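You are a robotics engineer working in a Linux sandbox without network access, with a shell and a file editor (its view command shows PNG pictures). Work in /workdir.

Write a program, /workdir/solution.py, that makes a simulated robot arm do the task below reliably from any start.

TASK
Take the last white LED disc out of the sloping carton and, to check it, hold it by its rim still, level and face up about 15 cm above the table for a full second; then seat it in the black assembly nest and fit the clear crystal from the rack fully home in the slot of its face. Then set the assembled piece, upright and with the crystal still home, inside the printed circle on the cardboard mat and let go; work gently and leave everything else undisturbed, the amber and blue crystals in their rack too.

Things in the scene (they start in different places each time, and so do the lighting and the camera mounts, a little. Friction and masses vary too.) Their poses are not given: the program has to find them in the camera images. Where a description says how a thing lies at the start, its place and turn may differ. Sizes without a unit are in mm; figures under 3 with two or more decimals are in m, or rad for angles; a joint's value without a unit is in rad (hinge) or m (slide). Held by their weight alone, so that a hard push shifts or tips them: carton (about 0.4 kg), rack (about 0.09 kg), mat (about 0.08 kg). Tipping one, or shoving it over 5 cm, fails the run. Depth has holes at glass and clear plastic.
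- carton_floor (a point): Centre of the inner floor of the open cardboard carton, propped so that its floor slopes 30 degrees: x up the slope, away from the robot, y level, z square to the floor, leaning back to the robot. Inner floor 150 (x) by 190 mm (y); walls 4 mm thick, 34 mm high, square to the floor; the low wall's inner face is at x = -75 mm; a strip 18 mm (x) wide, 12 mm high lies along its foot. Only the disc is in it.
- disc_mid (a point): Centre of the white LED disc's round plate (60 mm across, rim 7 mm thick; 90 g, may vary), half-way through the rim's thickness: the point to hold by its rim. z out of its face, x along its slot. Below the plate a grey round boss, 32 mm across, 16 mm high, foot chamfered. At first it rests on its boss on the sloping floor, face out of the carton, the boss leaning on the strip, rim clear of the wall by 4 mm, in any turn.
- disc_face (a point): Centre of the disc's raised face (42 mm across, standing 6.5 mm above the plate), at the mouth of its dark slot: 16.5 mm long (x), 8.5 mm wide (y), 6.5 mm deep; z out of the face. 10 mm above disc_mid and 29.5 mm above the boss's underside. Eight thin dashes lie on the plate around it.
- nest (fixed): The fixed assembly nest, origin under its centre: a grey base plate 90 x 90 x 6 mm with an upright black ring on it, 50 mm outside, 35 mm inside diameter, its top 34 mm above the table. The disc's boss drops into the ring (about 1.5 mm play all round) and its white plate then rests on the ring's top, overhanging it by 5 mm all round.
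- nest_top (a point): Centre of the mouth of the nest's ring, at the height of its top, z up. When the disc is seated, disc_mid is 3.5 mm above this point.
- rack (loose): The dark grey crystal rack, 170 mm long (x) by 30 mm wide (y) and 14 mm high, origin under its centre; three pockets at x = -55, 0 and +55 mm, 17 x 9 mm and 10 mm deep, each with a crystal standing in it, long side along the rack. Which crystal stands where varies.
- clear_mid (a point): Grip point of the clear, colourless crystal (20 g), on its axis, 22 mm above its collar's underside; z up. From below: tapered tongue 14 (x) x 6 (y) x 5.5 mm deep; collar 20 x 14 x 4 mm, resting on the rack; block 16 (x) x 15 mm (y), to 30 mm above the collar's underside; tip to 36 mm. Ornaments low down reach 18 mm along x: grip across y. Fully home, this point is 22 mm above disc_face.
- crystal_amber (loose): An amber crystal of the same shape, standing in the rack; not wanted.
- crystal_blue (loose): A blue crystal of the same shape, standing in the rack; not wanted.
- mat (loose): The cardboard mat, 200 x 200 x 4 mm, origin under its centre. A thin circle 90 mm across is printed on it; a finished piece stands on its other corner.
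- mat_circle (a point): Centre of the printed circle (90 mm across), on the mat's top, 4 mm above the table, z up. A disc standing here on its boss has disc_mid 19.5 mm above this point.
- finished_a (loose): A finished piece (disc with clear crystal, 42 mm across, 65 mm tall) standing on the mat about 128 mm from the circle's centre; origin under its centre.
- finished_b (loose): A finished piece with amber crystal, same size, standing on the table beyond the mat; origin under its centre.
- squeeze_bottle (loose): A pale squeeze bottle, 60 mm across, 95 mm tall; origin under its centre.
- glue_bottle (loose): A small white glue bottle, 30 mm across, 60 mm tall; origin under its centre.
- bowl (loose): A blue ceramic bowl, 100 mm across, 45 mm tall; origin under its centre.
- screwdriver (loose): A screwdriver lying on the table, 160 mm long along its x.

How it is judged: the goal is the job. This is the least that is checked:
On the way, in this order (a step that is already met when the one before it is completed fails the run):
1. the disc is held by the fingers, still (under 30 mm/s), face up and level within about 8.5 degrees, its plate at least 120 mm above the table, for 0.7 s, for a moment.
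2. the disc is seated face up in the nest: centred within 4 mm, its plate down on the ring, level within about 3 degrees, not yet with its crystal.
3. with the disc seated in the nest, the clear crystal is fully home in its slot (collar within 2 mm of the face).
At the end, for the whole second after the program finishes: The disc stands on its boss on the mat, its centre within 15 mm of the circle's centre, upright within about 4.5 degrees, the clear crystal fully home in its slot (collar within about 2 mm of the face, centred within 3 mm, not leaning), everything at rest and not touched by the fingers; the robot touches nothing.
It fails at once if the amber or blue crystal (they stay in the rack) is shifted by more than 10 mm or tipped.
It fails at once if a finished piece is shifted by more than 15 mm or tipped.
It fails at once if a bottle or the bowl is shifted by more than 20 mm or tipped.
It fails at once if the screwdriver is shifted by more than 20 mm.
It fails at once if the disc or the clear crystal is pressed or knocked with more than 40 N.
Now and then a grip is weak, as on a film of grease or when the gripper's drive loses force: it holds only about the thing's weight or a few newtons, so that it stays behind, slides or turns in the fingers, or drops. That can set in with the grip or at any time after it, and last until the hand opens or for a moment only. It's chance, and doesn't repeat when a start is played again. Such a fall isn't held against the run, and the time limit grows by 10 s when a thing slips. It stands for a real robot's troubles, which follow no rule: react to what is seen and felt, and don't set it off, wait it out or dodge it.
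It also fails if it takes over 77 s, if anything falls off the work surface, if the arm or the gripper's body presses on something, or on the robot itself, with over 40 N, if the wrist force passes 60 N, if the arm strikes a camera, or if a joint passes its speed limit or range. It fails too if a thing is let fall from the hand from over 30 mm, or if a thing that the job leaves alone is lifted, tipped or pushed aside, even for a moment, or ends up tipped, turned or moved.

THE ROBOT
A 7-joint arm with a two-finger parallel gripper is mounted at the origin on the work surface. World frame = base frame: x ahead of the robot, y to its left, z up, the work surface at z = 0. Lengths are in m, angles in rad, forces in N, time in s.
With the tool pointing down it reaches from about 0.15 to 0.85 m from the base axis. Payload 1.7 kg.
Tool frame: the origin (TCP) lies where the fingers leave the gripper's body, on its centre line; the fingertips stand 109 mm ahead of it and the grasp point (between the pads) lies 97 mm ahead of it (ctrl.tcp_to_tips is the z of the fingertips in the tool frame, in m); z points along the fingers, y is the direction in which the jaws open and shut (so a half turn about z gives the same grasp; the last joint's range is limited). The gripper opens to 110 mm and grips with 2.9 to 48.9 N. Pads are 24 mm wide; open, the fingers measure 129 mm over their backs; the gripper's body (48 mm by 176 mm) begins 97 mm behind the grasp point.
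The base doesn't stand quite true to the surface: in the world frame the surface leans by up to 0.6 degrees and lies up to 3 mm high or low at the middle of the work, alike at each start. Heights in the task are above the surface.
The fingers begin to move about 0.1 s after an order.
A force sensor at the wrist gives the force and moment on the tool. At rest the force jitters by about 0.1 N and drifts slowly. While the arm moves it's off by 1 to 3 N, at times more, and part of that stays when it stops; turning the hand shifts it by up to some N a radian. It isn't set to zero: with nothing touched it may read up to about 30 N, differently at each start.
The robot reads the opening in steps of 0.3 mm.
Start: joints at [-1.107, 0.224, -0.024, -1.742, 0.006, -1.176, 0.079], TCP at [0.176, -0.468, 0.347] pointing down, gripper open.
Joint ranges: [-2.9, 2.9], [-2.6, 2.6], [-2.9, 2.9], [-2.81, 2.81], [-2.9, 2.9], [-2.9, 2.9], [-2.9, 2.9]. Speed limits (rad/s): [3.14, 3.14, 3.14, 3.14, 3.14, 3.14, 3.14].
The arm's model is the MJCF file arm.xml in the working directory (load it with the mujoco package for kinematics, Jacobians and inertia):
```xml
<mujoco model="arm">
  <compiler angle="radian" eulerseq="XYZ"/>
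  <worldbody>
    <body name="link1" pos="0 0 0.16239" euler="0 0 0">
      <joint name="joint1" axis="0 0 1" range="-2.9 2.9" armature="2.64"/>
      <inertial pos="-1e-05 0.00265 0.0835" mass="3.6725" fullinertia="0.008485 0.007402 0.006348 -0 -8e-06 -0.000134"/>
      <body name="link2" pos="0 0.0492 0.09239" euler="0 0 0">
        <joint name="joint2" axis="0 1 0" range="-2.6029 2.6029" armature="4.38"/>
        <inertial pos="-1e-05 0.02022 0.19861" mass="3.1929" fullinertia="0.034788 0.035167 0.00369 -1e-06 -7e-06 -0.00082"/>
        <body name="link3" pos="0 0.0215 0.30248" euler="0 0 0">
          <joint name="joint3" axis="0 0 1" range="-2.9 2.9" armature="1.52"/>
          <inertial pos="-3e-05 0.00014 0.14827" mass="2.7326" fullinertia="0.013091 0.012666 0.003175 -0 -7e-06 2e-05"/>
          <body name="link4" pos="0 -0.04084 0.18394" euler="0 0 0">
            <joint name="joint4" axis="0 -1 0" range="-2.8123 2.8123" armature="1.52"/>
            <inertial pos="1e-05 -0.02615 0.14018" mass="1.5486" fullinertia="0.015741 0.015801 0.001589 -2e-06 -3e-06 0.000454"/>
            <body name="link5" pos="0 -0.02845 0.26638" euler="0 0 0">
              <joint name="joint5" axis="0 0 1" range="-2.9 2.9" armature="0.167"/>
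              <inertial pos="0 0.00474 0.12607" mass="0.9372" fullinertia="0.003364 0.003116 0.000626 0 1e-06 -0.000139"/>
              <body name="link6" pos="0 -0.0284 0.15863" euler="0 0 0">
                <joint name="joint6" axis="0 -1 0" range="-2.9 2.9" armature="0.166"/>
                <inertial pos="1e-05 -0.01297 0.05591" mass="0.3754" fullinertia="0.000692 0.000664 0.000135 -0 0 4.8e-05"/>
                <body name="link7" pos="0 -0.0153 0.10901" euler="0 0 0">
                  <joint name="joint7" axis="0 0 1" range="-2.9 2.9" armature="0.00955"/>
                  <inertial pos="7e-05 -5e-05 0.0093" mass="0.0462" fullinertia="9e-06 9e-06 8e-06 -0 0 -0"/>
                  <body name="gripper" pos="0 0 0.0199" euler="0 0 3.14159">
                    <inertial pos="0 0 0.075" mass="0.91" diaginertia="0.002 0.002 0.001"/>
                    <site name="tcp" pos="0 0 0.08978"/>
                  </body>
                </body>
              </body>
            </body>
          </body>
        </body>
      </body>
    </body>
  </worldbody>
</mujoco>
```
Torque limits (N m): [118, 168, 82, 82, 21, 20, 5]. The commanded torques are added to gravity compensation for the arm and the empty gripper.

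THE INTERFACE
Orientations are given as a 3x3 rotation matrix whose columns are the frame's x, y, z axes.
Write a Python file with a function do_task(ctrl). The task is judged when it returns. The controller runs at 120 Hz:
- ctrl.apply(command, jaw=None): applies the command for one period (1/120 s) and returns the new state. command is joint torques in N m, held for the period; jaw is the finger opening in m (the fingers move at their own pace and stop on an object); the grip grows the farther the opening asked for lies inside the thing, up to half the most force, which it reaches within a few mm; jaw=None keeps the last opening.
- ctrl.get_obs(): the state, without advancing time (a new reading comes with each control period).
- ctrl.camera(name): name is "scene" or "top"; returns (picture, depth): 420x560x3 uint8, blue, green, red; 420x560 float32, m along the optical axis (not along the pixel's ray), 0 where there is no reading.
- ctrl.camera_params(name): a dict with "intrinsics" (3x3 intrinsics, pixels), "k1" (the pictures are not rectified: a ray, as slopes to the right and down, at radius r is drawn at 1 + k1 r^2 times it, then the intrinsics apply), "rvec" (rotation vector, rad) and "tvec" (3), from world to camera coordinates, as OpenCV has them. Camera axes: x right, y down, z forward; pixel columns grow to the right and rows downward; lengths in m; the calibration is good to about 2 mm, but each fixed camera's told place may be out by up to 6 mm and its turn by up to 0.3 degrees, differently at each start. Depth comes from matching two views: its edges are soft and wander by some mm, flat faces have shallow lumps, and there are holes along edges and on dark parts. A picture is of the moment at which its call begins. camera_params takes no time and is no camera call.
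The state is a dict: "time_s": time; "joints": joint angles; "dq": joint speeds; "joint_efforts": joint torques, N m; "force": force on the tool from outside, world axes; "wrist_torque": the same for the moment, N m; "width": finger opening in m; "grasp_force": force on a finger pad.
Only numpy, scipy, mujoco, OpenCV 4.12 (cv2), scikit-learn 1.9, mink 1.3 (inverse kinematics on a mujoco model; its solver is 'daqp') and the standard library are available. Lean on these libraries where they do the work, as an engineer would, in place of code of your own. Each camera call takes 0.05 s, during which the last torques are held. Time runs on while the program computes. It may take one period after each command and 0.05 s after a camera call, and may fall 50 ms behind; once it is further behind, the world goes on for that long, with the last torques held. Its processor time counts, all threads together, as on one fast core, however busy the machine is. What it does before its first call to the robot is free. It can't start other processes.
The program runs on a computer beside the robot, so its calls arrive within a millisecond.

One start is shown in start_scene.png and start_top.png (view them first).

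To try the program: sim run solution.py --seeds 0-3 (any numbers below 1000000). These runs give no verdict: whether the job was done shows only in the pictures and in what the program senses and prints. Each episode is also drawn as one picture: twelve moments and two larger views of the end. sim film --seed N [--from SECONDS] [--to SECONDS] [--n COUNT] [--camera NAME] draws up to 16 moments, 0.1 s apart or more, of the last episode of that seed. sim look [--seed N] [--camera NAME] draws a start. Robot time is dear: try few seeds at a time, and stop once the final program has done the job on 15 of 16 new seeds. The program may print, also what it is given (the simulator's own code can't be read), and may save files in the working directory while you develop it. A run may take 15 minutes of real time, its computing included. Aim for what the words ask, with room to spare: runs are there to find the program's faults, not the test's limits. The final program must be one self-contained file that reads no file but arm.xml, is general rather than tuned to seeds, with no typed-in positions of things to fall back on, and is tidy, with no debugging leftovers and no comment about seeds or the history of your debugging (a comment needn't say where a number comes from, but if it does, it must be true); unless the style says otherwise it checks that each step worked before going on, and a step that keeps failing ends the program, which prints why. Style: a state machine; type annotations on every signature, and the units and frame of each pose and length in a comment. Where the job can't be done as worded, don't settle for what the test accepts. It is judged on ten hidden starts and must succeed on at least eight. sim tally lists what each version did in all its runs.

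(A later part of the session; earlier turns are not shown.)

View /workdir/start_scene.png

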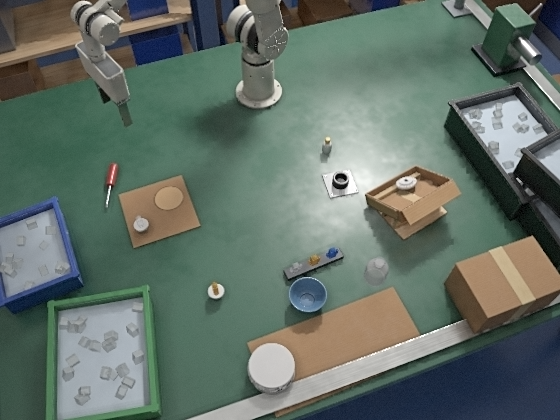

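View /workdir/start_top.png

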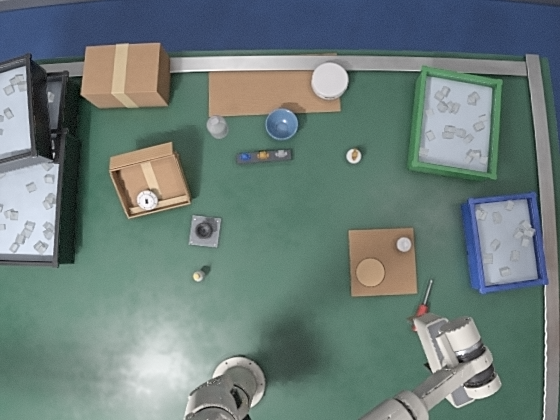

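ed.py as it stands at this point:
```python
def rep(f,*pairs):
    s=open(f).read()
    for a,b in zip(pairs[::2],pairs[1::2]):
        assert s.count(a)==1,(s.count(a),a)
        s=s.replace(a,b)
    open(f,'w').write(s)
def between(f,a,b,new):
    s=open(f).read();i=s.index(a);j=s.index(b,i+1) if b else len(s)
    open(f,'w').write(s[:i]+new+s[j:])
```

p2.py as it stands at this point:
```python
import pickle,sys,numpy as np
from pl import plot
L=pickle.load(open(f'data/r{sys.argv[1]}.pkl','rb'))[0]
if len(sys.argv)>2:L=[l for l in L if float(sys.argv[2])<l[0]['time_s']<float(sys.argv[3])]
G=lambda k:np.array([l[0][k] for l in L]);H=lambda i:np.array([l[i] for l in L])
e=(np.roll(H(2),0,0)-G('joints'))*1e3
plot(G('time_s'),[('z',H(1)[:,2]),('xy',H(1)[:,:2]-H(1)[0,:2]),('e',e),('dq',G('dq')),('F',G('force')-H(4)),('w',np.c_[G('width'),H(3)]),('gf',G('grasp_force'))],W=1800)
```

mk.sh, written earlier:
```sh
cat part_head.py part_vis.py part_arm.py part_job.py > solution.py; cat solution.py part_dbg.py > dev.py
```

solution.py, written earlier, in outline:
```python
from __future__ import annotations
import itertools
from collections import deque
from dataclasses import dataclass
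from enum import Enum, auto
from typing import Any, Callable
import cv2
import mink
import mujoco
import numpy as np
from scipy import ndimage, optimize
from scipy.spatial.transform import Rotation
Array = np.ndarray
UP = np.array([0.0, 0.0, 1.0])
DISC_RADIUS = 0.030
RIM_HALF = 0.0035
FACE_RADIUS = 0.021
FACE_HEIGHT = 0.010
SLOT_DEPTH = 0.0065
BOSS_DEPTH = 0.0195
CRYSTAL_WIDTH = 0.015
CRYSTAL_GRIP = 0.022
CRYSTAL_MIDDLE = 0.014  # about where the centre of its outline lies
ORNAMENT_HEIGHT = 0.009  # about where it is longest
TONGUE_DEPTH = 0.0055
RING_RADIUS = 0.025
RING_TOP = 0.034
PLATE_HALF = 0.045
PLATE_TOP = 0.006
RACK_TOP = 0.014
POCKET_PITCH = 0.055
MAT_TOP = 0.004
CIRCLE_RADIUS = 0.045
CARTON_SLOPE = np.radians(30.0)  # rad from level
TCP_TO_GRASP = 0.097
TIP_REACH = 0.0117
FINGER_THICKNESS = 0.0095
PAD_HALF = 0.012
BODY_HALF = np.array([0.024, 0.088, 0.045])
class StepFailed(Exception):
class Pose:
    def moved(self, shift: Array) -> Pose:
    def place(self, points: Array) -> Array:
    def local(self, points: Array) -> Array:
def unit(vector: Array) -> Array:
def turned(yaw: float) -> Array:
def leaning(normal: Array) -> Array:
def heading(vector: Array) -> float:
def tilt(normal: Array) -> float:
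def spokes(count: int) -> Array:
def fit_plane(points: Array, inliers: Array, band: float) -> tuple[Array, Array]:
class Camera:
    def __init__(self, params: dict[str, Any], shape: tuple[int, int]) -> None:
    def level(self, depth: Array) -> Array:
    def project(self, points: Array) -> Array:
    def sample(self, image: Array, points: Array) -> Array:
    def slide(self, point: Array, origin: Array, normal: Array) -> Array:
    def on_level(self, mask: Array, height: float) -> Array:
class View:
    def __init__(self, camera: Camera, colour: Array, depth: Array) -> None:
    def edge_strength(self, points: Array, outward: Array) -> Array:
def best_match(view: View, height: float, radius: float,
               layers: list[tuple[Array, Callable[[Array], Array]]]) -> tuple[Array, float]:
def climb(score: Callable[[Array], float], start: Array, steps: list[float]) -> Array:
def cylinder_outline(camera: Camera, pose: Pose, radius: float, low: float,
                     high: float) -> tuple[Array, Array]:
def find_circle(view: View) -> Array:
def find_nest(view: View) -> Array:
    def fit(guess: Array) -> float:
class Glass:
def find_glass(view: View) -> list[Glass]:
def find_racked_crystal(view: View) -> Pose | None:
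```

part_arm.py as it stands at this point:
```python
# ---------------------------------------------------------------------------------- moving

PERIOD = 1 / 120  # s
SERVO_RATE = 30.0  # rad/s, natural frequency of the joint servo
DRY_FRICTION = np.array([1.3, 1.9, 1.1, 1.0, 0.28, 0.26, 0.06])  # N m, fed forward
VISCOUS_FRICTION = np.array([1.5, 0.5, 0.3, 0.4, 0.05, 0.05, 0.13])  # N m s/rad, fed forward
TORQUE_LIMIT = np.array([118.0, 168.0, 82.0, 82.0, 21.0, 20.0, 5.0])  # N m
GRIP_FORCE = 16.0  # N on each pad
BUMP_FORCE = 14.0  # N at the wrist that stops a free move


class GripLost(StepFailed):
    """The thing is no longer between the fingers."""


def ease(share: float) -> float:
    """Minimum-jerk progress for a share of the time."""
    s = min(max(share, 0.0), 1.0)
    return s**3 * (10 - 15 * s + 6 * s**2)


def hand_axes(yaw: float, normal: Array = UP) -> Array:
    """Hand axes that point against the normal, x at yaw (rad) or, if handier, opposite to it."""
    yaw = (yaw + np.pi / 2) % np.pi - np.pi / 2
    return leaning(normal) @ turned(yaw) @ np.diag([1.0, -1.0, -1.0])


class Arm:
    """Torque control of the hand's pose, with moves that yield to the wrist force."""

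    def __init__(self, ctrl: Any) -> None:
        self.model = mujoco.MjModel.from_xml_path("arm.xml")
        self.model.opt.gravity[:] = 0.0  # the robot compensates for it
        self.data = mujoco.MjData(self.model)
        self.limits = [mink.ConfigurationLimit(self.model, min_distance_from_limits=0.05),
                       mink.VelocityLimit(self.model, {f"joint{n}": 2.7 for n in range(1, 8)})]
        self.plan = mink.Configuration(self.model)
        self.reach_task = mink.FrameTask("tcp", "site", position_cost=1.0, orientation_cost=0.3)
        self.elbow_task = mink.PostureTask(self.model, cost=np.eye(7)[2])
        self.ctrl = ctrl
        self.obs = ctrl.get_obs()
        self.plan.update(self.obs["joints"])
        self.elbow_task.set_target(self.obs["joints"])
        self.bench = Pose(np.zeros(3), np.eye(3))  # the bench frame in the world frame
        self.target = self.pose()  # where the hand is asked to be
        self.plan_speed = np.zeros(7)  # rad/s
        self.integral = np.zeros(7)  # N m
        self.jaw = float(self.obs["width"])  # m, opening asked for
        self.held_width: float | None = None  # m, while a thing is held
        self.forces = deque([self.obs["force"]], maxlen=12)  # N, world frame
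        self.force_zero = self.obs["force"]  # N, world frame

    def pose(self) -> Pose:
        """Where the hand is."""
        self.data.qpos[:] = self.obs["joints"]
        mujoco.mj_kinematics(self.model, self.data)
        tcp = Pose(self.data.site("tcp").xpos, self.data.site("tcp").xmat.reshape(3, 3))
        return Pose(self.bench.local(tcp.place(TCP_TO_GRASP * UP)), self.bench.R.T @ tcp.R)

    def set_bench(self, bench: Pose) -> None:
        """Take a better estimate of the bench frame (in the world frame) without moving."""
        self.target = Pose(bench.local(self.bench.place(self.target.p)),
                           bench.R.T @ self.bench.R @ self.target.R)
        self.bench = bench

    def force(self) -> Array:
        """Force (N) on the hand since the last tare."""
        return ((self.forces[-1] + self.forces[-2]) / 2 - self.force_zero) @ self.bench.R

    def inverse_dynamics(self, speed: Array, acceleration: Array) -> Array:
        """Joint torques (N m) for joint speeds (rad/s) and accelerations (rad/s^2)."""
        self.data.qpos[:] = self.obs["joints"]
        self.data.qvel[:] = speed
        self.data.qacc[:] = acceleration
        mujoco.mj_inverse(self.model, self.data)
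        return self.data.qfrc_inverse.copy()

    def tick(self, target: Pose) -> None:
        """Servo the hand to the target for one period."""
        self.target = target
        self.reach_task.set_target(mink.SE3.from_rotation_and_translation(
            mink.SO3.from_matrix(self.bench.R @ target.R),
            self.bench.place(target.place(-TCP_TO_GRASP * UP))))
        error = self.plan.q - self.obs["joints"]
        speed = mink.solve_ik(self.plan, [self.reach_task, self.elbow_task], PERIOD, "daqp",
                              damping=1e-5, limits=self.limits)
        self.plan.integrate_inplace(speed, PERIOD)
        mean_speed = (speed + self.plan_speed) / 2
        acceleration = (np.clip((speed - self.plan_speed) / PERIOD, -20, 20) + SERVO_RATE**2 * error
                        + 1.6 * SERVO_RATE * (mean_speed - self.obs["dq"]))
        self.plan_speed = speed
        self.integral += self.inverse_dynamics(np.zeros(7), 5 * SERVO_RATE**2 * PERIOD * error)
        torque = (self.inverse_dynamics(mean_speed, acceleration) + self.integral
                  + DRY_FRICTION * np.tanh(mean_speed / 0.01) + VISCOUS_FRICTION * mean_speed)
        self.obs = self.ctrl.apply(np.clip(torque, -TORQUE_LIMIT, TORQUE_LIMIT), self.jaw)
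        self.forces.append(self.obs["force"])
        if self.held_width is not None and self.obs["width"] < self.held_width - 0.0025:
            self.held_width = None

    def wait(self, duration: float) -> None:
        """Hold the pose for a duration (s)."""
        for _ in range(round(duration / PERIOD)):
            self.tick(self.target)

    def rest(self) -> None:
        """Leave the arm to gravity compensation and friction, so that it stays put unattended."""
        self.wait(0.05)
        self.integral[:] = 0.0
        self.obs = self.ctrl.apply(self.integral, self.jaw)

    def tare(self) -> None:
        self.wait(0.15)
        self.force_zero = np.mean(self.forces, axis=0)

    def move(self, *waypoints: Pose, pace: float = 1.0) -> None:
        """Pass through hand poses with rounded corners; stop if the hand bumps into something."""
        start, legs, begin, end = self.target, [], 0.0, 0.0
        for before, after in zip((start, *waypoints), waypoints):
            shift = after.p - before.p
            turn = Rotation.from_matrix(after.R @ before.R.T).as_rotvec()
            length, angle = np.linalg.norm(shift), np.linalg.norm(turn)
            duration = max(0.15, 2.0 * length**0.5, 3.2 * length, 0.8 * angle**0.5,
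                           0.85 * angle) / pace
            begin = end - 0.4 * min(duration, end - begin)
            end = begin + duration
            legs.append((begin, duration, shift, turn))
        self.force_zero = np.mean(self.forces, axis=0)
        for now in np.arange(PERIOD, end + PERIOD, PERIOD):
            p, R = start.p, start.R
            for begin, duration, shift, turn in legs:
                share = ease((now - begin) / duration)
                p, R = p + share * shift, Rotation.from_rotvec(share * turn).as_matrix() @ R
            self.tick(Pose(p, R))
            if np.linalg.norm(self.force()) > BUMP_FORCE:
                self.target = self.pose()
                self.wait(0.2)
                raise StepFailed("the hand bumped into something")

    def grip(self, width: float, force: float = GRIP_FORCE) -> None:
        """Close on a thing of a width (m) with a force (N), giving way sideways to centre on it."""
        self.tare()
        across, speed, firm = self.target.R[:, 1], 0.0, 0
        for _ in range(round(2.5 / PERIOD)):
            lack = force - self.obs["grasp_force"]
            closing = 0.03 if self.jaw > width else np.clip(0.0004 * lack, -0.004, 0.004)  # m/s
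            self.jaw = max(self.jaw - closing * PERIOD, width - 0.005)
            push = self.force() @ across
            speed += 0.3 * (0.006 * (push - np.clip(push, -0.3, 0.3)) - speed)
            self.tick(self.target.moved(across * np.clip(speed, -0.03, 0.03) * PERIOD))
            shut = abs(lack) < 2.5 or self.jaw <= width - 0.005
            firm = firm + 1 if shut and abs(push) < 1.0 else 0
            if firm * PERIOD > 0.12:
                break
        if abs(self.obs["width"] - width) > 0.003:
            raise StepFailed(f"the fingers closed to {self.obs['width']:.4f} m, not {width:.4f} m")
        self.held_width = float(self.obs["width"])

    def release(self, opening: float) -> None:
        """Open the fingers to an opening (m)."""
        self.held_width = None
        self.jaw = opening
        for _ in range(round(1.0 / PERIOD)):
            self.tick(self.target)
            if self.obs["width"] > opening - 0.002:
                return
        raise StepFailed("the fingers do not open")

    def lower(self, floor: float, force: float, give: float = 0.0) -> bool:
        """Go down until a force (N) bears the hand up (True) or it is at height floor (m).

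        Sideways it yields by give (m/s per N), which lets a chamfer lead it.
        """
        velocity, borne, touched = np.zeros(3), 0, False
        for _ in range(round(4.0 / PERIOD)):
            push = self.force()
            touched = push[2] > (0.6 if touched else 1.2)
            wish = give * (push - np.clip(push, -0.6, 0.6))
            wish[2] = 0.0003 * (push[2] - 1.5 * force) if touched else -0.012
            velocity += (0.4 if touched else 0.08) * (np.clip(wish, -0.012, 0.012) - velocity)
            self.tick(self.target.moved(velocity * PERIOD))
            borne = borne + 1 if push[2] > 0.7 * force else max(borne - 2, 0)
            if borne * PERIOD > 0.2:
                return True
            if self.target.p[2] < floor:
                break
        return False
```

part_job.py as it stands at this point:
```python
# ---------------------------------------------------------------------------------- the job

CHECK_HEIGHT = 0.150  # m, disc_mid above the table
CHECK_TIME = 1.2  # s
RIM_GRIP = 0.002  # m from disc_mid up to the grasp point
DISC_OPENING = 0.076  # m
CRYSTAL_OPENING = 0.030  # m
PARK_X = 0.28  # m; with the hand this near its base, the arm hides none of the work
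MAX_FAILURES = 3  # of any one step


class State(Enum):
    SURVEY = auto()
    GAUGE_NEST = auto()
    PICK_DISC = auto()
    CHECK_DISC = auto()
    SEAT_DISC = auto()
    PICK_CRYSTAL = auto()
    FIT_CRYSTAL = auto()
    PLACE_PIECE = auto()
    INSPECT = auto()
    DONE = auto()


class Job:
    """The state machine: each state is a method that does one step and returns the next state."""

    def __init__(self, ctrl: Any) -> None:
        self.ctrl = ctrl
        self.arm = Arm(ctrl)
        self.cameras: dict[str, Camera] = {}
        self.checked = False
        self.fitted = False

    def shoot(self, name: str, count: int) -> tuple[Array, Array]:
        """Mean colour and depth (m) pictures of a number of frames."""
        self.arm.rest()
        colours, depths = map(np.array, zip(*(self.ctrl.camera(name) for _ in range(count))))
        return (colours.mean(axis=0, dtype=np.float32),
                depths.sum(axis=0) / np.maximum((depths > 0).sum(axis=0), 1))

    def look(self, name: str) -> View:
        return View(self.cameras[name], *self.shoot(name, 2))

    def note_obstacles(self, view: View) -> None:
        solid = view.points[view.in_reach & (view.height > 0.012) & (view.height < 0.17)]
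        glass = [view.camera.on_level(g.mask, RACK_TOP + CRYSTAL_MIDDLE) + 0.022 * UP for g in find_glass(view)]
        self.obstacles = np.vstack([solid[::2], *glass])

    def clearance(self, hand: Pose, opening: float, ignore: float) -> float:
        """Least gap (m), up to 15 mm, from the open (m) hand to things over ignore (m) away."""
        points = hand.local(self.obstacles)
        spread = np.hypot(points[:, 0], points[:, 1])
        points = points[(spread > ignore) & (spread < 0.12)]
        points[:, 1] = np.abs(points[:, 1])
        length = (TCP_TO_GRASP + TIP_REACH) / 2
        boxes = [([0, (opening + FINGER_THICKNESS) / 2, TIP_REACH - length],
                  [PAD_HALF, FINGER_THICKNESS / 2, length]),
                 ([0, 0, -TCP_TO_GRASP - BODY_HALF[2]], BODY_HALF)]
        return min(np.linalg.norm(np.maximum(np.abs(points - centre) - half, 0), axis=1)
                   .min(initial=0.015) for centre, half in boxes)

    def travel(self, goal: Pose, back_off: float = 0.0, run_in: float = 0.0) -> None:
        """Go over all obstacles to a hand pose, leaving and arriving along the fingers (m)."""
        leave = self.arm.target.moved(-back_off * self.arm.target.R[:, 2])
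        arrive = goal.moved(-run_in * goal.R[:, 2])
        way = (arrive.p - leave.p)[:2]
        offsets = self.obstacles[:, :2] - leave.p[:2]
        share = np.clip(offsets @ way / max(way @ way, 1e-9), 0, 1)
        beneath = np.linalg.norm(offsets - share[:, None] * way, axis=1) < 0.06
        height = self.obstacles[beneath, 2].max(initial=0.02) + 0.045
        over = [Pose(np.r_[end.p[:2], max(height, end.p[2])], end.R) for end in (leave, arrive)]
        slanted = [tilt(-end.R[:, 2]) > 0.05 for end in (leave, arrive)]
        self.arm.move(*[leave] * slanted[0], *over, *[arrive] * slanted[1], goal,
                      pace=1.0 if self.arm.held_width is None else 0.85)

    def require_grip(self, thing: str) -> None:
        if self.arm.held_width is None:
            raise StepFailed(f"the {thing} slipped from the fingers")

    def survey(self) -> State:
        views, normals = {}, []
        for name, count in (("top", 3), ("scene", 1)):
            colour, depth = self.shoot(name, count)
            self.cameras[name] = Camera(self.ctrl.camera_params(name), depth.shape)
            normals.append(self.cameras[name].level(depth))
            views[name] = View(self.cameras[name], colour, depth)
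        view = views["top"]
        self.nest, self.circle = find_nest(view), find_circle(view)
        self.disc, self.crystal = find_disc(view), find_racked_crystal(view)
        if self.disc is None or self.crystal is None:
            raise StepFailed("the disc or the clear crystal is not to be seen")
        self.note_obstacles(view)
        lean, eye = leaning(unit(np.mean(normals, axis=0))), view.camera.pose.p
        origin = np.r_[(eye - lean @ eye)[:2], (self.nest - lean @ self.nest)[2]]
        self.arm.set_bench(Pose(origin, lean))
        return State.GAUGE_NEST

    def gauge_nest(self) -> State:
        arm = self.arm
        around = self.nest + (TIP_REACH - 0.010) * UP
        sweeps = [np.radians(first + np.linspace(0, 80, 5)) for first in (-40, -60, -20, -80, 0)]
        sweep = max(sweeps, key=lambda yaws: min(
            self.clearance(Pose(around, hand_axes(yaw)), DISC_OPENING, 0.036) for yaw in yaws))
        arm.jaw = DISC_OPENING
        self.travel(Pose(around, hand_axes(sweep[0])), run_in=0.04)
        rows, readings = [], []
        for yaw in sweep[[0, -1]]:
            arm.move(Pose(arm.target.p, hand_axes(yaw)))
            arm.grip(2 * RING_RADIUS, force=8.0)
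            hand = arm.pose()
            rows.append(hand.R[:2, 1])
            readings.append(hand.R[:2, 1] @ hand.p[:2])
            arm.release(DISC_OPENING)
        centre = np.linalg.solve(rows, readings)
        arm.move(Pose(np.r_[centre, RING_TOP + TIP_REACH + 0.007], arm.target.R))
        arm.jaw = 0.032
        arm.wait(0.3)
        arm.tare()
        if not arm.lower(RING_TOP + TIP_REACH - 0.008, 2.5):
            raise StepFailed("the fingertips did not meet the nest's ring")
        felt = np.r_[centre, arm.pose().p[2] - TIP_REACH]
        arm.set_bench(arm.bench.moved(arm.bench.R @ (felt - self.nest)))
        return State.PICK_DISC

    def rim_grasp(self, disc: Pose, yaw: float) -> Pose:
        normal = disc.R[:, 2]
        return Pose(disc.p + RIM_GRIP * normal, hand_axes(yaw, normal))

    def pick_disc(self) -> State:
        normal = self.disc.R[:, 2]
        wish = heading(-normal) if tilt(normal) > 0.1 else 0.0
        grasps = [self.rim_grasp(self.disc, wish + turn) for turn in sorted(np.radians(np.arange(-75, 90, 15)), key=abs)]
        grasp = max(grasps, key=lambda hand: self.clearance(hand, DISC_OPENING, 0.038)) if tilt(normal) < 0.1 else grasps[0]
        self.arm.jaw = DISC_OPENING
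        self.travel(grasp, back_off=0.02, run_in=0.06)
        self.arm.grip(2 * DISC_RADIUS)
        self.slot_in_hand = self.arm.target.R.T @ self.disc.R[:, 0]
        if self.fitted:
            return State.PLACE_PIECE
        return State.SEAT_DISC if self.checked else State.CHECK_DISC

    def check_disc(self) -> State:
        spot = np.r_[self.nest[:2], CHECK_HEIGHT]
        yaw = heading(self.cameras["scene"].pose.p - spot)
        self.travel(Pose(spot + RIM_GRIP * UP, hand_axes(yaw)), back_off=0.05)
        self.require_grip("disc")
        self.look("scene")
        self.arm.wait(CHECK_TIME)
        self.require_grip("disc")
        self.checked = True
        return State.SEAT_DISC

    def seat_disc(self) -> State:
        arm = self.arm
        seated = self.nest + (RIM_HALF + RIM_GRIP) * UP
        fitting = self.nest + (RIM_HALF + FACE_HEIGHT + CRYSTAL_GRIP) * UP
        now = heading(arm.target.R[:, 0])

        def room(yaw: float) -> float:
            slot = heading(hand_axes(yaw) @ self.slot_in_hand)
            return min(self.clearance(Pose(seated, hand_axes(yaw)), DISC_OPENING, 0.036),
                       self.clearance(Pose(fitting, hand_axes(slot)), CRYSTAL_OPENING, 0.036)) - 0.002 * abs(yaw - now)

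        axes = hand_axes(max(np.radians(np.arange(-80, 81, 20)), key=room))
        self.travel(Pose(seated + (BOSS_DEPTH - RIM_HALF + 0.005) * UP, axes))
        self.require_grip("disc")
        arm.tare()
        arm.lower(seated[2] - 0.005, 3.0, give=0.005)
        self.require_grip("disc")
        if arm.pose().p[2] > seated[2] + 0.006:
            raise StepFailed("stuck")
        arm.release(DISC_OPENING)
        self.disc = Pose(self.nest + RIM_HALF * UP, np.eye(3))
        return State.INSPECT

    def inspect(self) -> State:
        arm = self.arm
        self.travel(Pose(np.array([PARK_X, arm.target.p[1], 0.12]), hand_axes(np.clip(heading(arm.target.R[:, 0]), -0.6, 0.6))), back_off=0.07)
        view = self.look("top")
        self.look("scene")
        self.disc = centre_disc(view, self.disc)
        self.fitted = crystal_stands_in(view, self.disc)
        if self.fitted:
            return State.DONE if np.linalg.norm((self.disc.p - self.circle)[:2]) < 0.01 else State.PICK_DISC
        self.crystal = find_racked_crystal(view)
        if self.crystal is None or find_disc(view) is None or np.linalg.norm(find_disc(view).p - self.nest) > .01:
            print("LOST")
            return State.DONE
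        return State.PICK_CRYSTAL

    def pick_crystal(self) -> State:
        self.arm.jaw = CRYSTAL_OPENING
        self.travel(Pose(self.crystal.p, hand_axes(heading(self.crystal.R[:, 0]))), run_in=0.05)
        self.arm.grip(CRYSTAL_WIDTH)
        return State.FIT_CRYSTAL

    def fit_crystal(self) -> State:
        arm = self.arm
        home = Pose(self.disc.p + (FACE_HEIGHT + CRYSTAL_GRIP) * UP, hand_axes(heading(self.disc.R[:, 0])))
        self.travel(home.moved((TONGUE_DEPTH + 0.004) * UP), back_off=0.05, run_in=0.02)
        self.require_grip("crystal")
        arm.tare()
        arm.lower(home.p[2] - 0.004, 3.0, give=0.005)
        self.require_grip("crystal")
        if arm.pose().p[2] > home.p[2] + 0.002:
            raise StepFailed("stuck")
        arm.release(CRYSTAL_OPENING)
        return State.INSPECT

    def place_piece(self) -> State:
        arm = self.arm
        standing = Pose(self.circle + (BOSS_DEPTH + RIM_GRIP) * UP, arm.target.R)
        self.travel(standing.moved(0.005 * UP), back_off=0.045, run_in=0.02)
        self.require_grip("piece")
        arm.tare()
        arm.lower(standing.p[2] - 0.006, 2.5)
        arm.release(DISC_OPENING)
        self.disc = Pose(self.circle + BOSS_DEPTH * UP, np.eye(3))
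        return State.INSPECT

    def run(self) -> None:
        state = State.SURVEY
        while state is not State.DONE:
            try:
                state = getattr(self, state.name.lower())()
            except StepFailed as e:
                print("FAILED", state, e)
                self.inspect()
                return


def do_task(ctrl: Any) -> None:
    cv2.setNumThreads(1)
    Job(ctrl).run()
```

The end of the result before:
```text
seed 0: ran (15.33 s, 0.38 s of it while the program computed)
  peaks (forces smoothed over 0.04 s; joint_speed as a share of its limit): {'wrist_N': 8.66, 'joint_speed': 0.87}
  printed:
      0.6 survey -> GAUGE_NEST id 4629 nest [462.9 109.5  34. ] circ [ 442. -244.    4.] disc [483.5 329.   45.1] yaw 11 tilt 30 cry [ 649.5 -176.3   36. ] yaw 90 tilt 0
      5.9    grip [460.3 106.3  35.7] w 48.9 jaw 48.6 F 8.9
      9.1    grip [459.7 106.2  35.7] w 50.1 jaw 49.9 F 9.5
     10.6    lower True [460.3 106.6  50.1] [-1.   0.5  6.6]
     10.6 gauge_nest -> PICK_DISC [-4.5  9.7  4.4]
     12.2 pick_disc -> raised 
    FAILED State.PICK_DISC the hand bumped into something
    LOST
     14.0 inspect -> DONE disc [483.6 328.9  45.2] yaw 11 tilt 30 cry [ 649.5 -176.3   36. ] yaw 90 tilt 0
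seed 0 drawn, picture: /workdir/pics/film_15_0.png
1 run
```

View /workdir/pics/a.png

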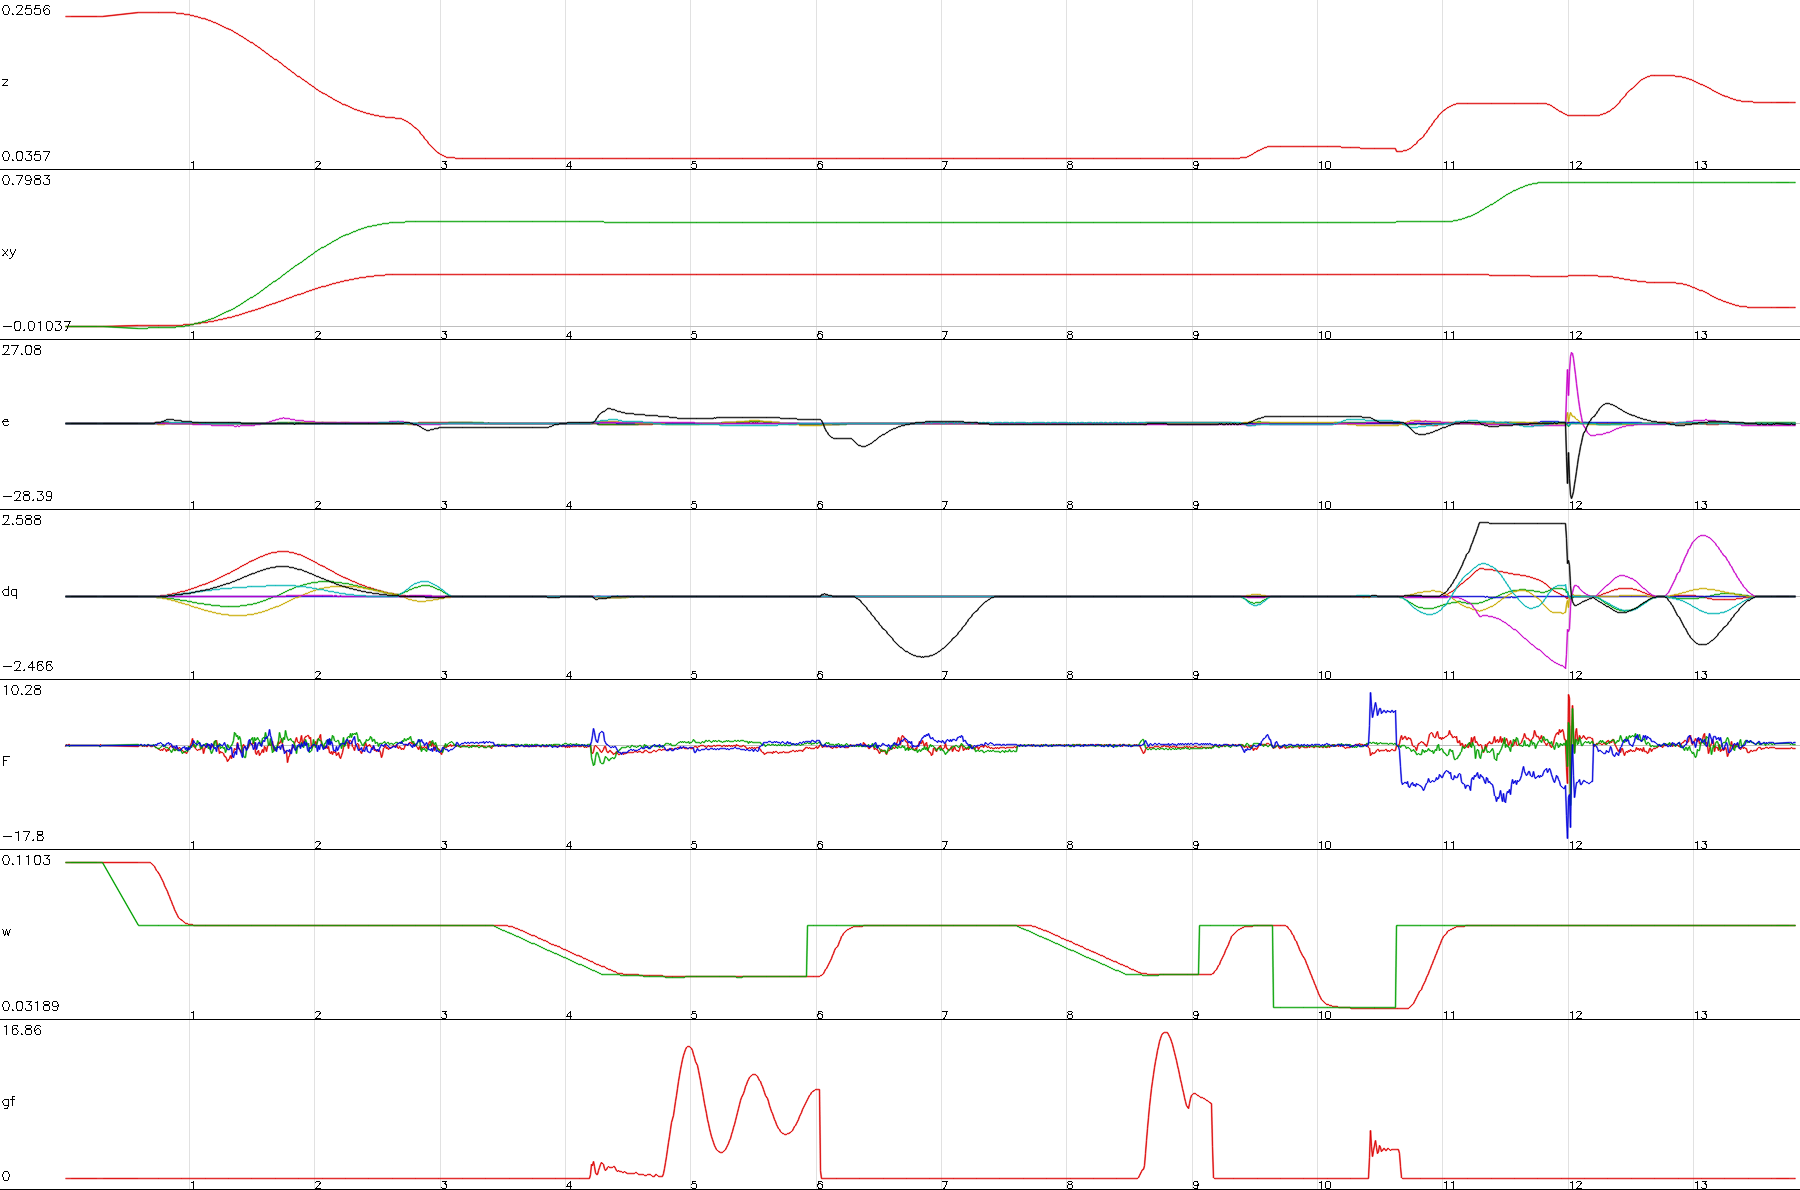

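```bash
cd /workdir; python - <<'E'
from ed import *
f='part_arm.py'
between(f,'class GripLost','def ease','')
rep(f,'BUMP_FORCE =','''PLAN_SPEED = 2.1  # rad/s, the most that a planned move asks of a joint
ELBOW_SWING = 0.7  # rad of joint 3, which keeps the wrist bent when the hand is slanted
BUMP_FORCE =''',
'        self.elbow_task.set_target(self.obs["joints"])\n','        self.elbow = float(self.obs["joints"][2])  # rad, angle asked of joint 3\n')
between(f,'    def tick','        mean_speed =','''    def advance(self, joints: mink.Configuration, target: Pose, elbow: float, step: float) -> Array:
        """Take joints one time step (s) to a hand pose and elbow angle (rad); return rad/s."""
        self.reach_task.set_target(mink.SE3.from_rotation_and_translation(
            mink.SO3.from_matrix(self.bench.R @ target.R),
            self.bench.place(target.place(-TCP_TO_GRASP * UP))))
        self.elbow_task.set_target(np.full(7, elbow))
        speed = mink.solve_ik(joints, [self.reach_task, self.elbow_task], step, "daqp",
                              damping=1e-5, limits=self.limits)
        joints.integrate_inplace(speed, step)
        return speed

    def squeeze(self) -> None:
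        """Trim the jaw towards the grip force for one period."""
        lack = GRIP_FORCE - self.obs["grasp_force"]
        self.jaw = max(self.jaw - 1e-4 * lack * PERIOD, self.obs["width"] - 0.001)

    def tick(self, target: Pose) -> None:
        """Servo the hand to the target for one period."""
        self.target = target
        error = self.plan.q - self.obs["joints"]
        speed = self.advance(self.plan, target, self.elbow, PERIOD)
''')
rep(f,'''        if self.held_width is not None and self.obs["width"] < self.held_width - 0.0025:
            self.held_width = None
''','''        if self.held_width is not None:
            self.squeeze()
            if self.obs["grasp_force"] < 0.1 and self.obs["width"] < self.held_width - 0.0007:
                self.held_width = None
''')
between(f,'    def move(','    def grip','''    def peak_speed(self, path: Path) -> float:
        """The highest joint speed (rad/s) that a path would take."""
        self.trial.update(self.plan.q)
        times, step = np.linspace(0, path.duration, 25, retstep=True)
        return max(np.abs(self.advance(self.trial, *path.at(t), 1.0)).max() for t in times) / step

    def move(self, *waypoints: Pose, pace: float = 1.0) -> None:
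        """Pass through hand poses with rounded corners; stop if the hand bumps into something."""
        poses, goal = [self.target, *waypoints], waypoints[-1]
        swings = (-ELBOW_SWING, ELBOW_SWING) if slanted(goal) else (0.0,)
        paths = [Path(poses, [self.elbow if np.allclose(pose.R, self.target.R) else swing
                              for pose in poses]) for swing in swings]
        peak, path = min(((self.peak_speed(path), path) for path in paths), key=lambda x: x[0])
        step = PERIOD * min(pace, PLAN_SPEED / max(peak, 0.1))
        for now in np.arange(step, path.duration + step, step):
            target, self.elbow = path.at(now)
            self.tick(target)
            if np.linalg.norm(self.force()) > BUMP_FORCE and now > 0.15:
                self.target = self.pose()
                self.wait(0.2)
                raise StepFailed("the hand bumped into something")

''')
rep(f,'class Arm:','''def slanted(hand: Pose) -> bool:
    return tilt(-hand.R[:, 2]) > 0.25


class Path:
    """Overlapping minimum-jerk legs through hand poses, each with its elbow angle (rad)."""

    def __init__(self, poses: list[Pose], elbows: list[float]) -> None:
        self.start, self.start_elbow = poses[0], elbows[0]
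        self.legs = []
        begin = self.duration = 0.0  # s
        for before, after, swing in zip(poses, poses[1:], np.diff(elbows)):
            shift = after.p - before.p
            turn = Rotation.from_matrix(after.R @ before.R.T).as_rotvec()
            length, angle = np.linalg.norm(shift), max(np.linalg.norm(turn), 2 * abs(swing))
            span = max(0.05, 2.2 * length**0.5, 3.0 * length, 0.8 * angle**0.5, 0.9 * angle)
            begin = self.duration - 0.4 * min(span, self.duration - begin)
            self.duration = begin + span
            self.legs.append((begin, span, shift, turn, swing))

    def at(self, time: float) -> tuple[Pose, float]:
        """Hand pose and elbow angle (rad) at a time (s)."""
        p, R, elbow = self.start.p, self.start.R, self.start_elbow
        for begin, span, shift, turn, swing in self.legs:
            share = ease((time - begin) / span)
            p, R = p + share * shift, Rotation.from_rotvec(share * turn).as_matrix() @ R
            elbow += share * swing
        return Pose(p, R), elbow


class Arm:''','''        self.plan = mink.Configuration(self.model)
''','''        self.plan, self.trial = mink.Configuration(self.model), mink.Configuration(self.model)
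''')
between(f,'    def grip','        if abs(self.obs["width"] - width)','''    def grip(self, width: float) -> None:
        """Close on a thing of a width (m), giving way sideways to centre on it."""
        self.tare()
        across, speed, firm = self.target.R[:, 1], 0.0, 0
        for _ in range(round(3.0 / PERIOD)):
            if self.jaw > width:
                self.jaw = max(self.jaw - 0.035 * PERIOD, width - 1e-5)
            else:
                self.squeeze()
            push = self.force() @ across
            speed += 0.3 * (0.006 * (push - np.clip(push, -0.3, 0.3)) - speed)
            self.tick(self.target.moved(across * np.clip(speed, -0.03, 0.03) * PERIOD))
            shut = self.obs["grasp_force"] > 0.7 * GRIP_FORCE
            firm = firm + 1 if shut and abs(push) < 1.0 else 0
            if firm * PERIOD > 0.12:
                break
''')
rep('part_job.py',', force=8.0','','''        slanted = [tilt(-end.R[:, 2]) > 0.05 for end in (leave, arrive)]
''','','slanted[0]','slanted(leave)','slanted[1]','slanted(arrive)')
E
sh mk.sh; cat > k1.py <<'E'
from solution import *
import time
class C:
    def __init__(s): s.t=0;s.Q=[]
    def get_obs(s): return dict(joints=np.array([-1.107,.224,-.024,-1.742,.006,-1.176,.079]),dq=np.zeros(7),force=np.zeros(3),width=.11)
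    def apply(s,t,j): s.t+=PERIOD;s.Q.append(a.plan.q);return dict(s.get_obs(),joints=a.plan.q,dq=a.plan_speed)
for x,y,yaw in [(.41,.26,0),(.48,.33,0),(.48,.19,.25),(.62,.13,-.35),(.65,.14,.3),(.6,.3,-.3),(.42,.12,.3),(.42,.12,-.3),(.45,.33,.35),(.66,.33,.3)]:
    c=C();a=Arm(c);a.move(Pose(np.array([.47,0,.12]),hand_axes(.7)));n=np.array([-.5*np.cos(yaw),-.5*np.sin(yaw),.866]);g=Pose(np.array([x,y,.047]),hand_axes(yaw,n));c.Q=[];t=c.t;w=time.time()
    a.move(g.moved(.07*n),g);t1=c.t;q=a.plan.q;a.move(g.moved(.06*n),Pose(np.array([.47,0,.15]),hand_axes(-.47)));Q=np.array(c.Q)
    print(x,y,yaw,round(t1-t,2),round(c.t-t1,2),q.round(2),Q[:,5].max().round(2),(abs(np.diff(Q,axis=0)).max()*120).round(2),round((time.time()-w)/len(Q)*1e3,2))
E
python k1.py;  sim run dev.py --seeds 0; python p2.py 4629
```

View /workdir/pics/a.png

```text
0.41 0.26 0 4.68 2.55 [ 0.21  0.36  0.7  -2.52 -1.65 -0.61  2.38] -0.37 2.0 0.17
0.48 0.33 0 2.47 1.68 [ 1.41  0.77 -0.7  -1.97  0.25 -0.2   0.71] -0.2 2.1 0.18
0.48 0.19 0.25 2.75 2.18 [ 1.02  0.59 -0.7  -2.13  1.58 -0.24 -1.26] -0.15 2.13 0.17
0.62 0.13 -0.35 1.83 1.58 [ 0.94  0.83 -0.7  -1.84  0.4  -0.26  0.5 ] -0.26 2.09 0.19
0.65 0.14 0.3 1.62 2.33 [ 0.71  0.8  -0.7  -1.77  1.34 -0.49 -1.17] -0.44 2.04 0.18
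0.6 0.3 -0.3 2.25 1.59 [ 1.19  0.91 -0.7  -1.69  0.19 -0.41  0.92] -0.41 2.08 0.18
0.42 0.12 0.3 4.53 3.22 [ 0.84  0.47 -0.7  -2.33  1.89 -0.32 -1.84] -0.1 1.98 0.17
0.42 0.12 -0.3 4.43 2.43 [-0.05  0.29  0.7  -2.63 -1.69 -0.59  2.5 ] -0.37 2.03 0.18
0.45 0.33 0.35 2.32 2.02 [ 1.34  0.68 -0.7  -2.03  1.15 -0.19 -0.59] -0.16 2.12 0.18
0.66 0.33 0.3 1.67 1.65 [ 1.    0.91 -0.7  -1.58  1.   -0.42 -0.5 ] -0.42 1.78 0.18
seed 0: ran (43.09 s, 0.42 s of it while the program computed)
  peaks (forces smoothed over 0.04 s; joint_speed as a share of its limit): {'wrist_N': 8.99, 'joint_speed': 0.68}
  printed:
      0.5 survey -> GAUGE_NEST id 4629 nest [462.9 109.5  34. ] circ [ 442. -244.    4.] disc [483.5 329.   45.1] yaw 11 tilt 30 cry [ 649.5 -176.3   36. ] yaw 90 tilt 0
      5.3    grip [460.2 106.2  35.7] w 48.9 jaw 48.4 F 13.6
      8.4    grip [459.4 106.7  35.6] w 50.1 jaw 49.6 F 12.8
     10.0    lower True [459.4 106.6  50.1] [-1.4  0.4  7.7]
     10.0 gauge_nest -> PICK_DISC [-4.5  9.7  4.4]
     14.6    grip [482.5 328.8  46.8] w 59.6 jaw 59.2 F 12.6
     14.6 pick_disc -> CHECK_DISC 
     18.1 check_disc -> SEAT_DISC 
     21.2    lower True [462.9 109.5  39.7] [-0.6  0.1  4. ]
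     21.5 seat_disc -> INSPECT 
     23.2 inspect -> PICK_CRYSTAL disc [463.3 110.1  37.5] yaw -27 tilt 0 cry [ 649.5 -176.3   36. ] yaw 90 tilt 0
     27.5    grip [ 649.5 -176.3   36. ] w 14.9 jaw 14.6 F 14.4
     27.5 pick_crystal -> FIT_CRYSTAL 
     31.7    lower True [463.3 110.2  68.5] [-0.4 -0.2  5.4]
     32.0 fit_crystal -> INSPECT 
     33.6 inspect -> PICK_DISC disc [463.1 110.1  37.5] yaw -24 tilt 0 cry [ 649.5 -176.3   36. ] yaw 90 tilt 0
     36.8    grip [463.  109.9  39.5] w 59.6 jaw 59.2 F 12.6
     36.8 pick_disc -> PLACE_PIECE 
     39.8    lower True [ 442.  -244.    26.1] [-1.   0.4  6.4]
     40.0 place_piece -> INSPECT 
     41.6 inspect -> DONE disc [ 441.  -243.7   23.5] yaw -33 tilt 0 cry [ 649.5 -176.3   36. ] yaw 90 tilt 0
seed 0 drawn, picture: /workdir/pics/film_16_0.png
1 run
```

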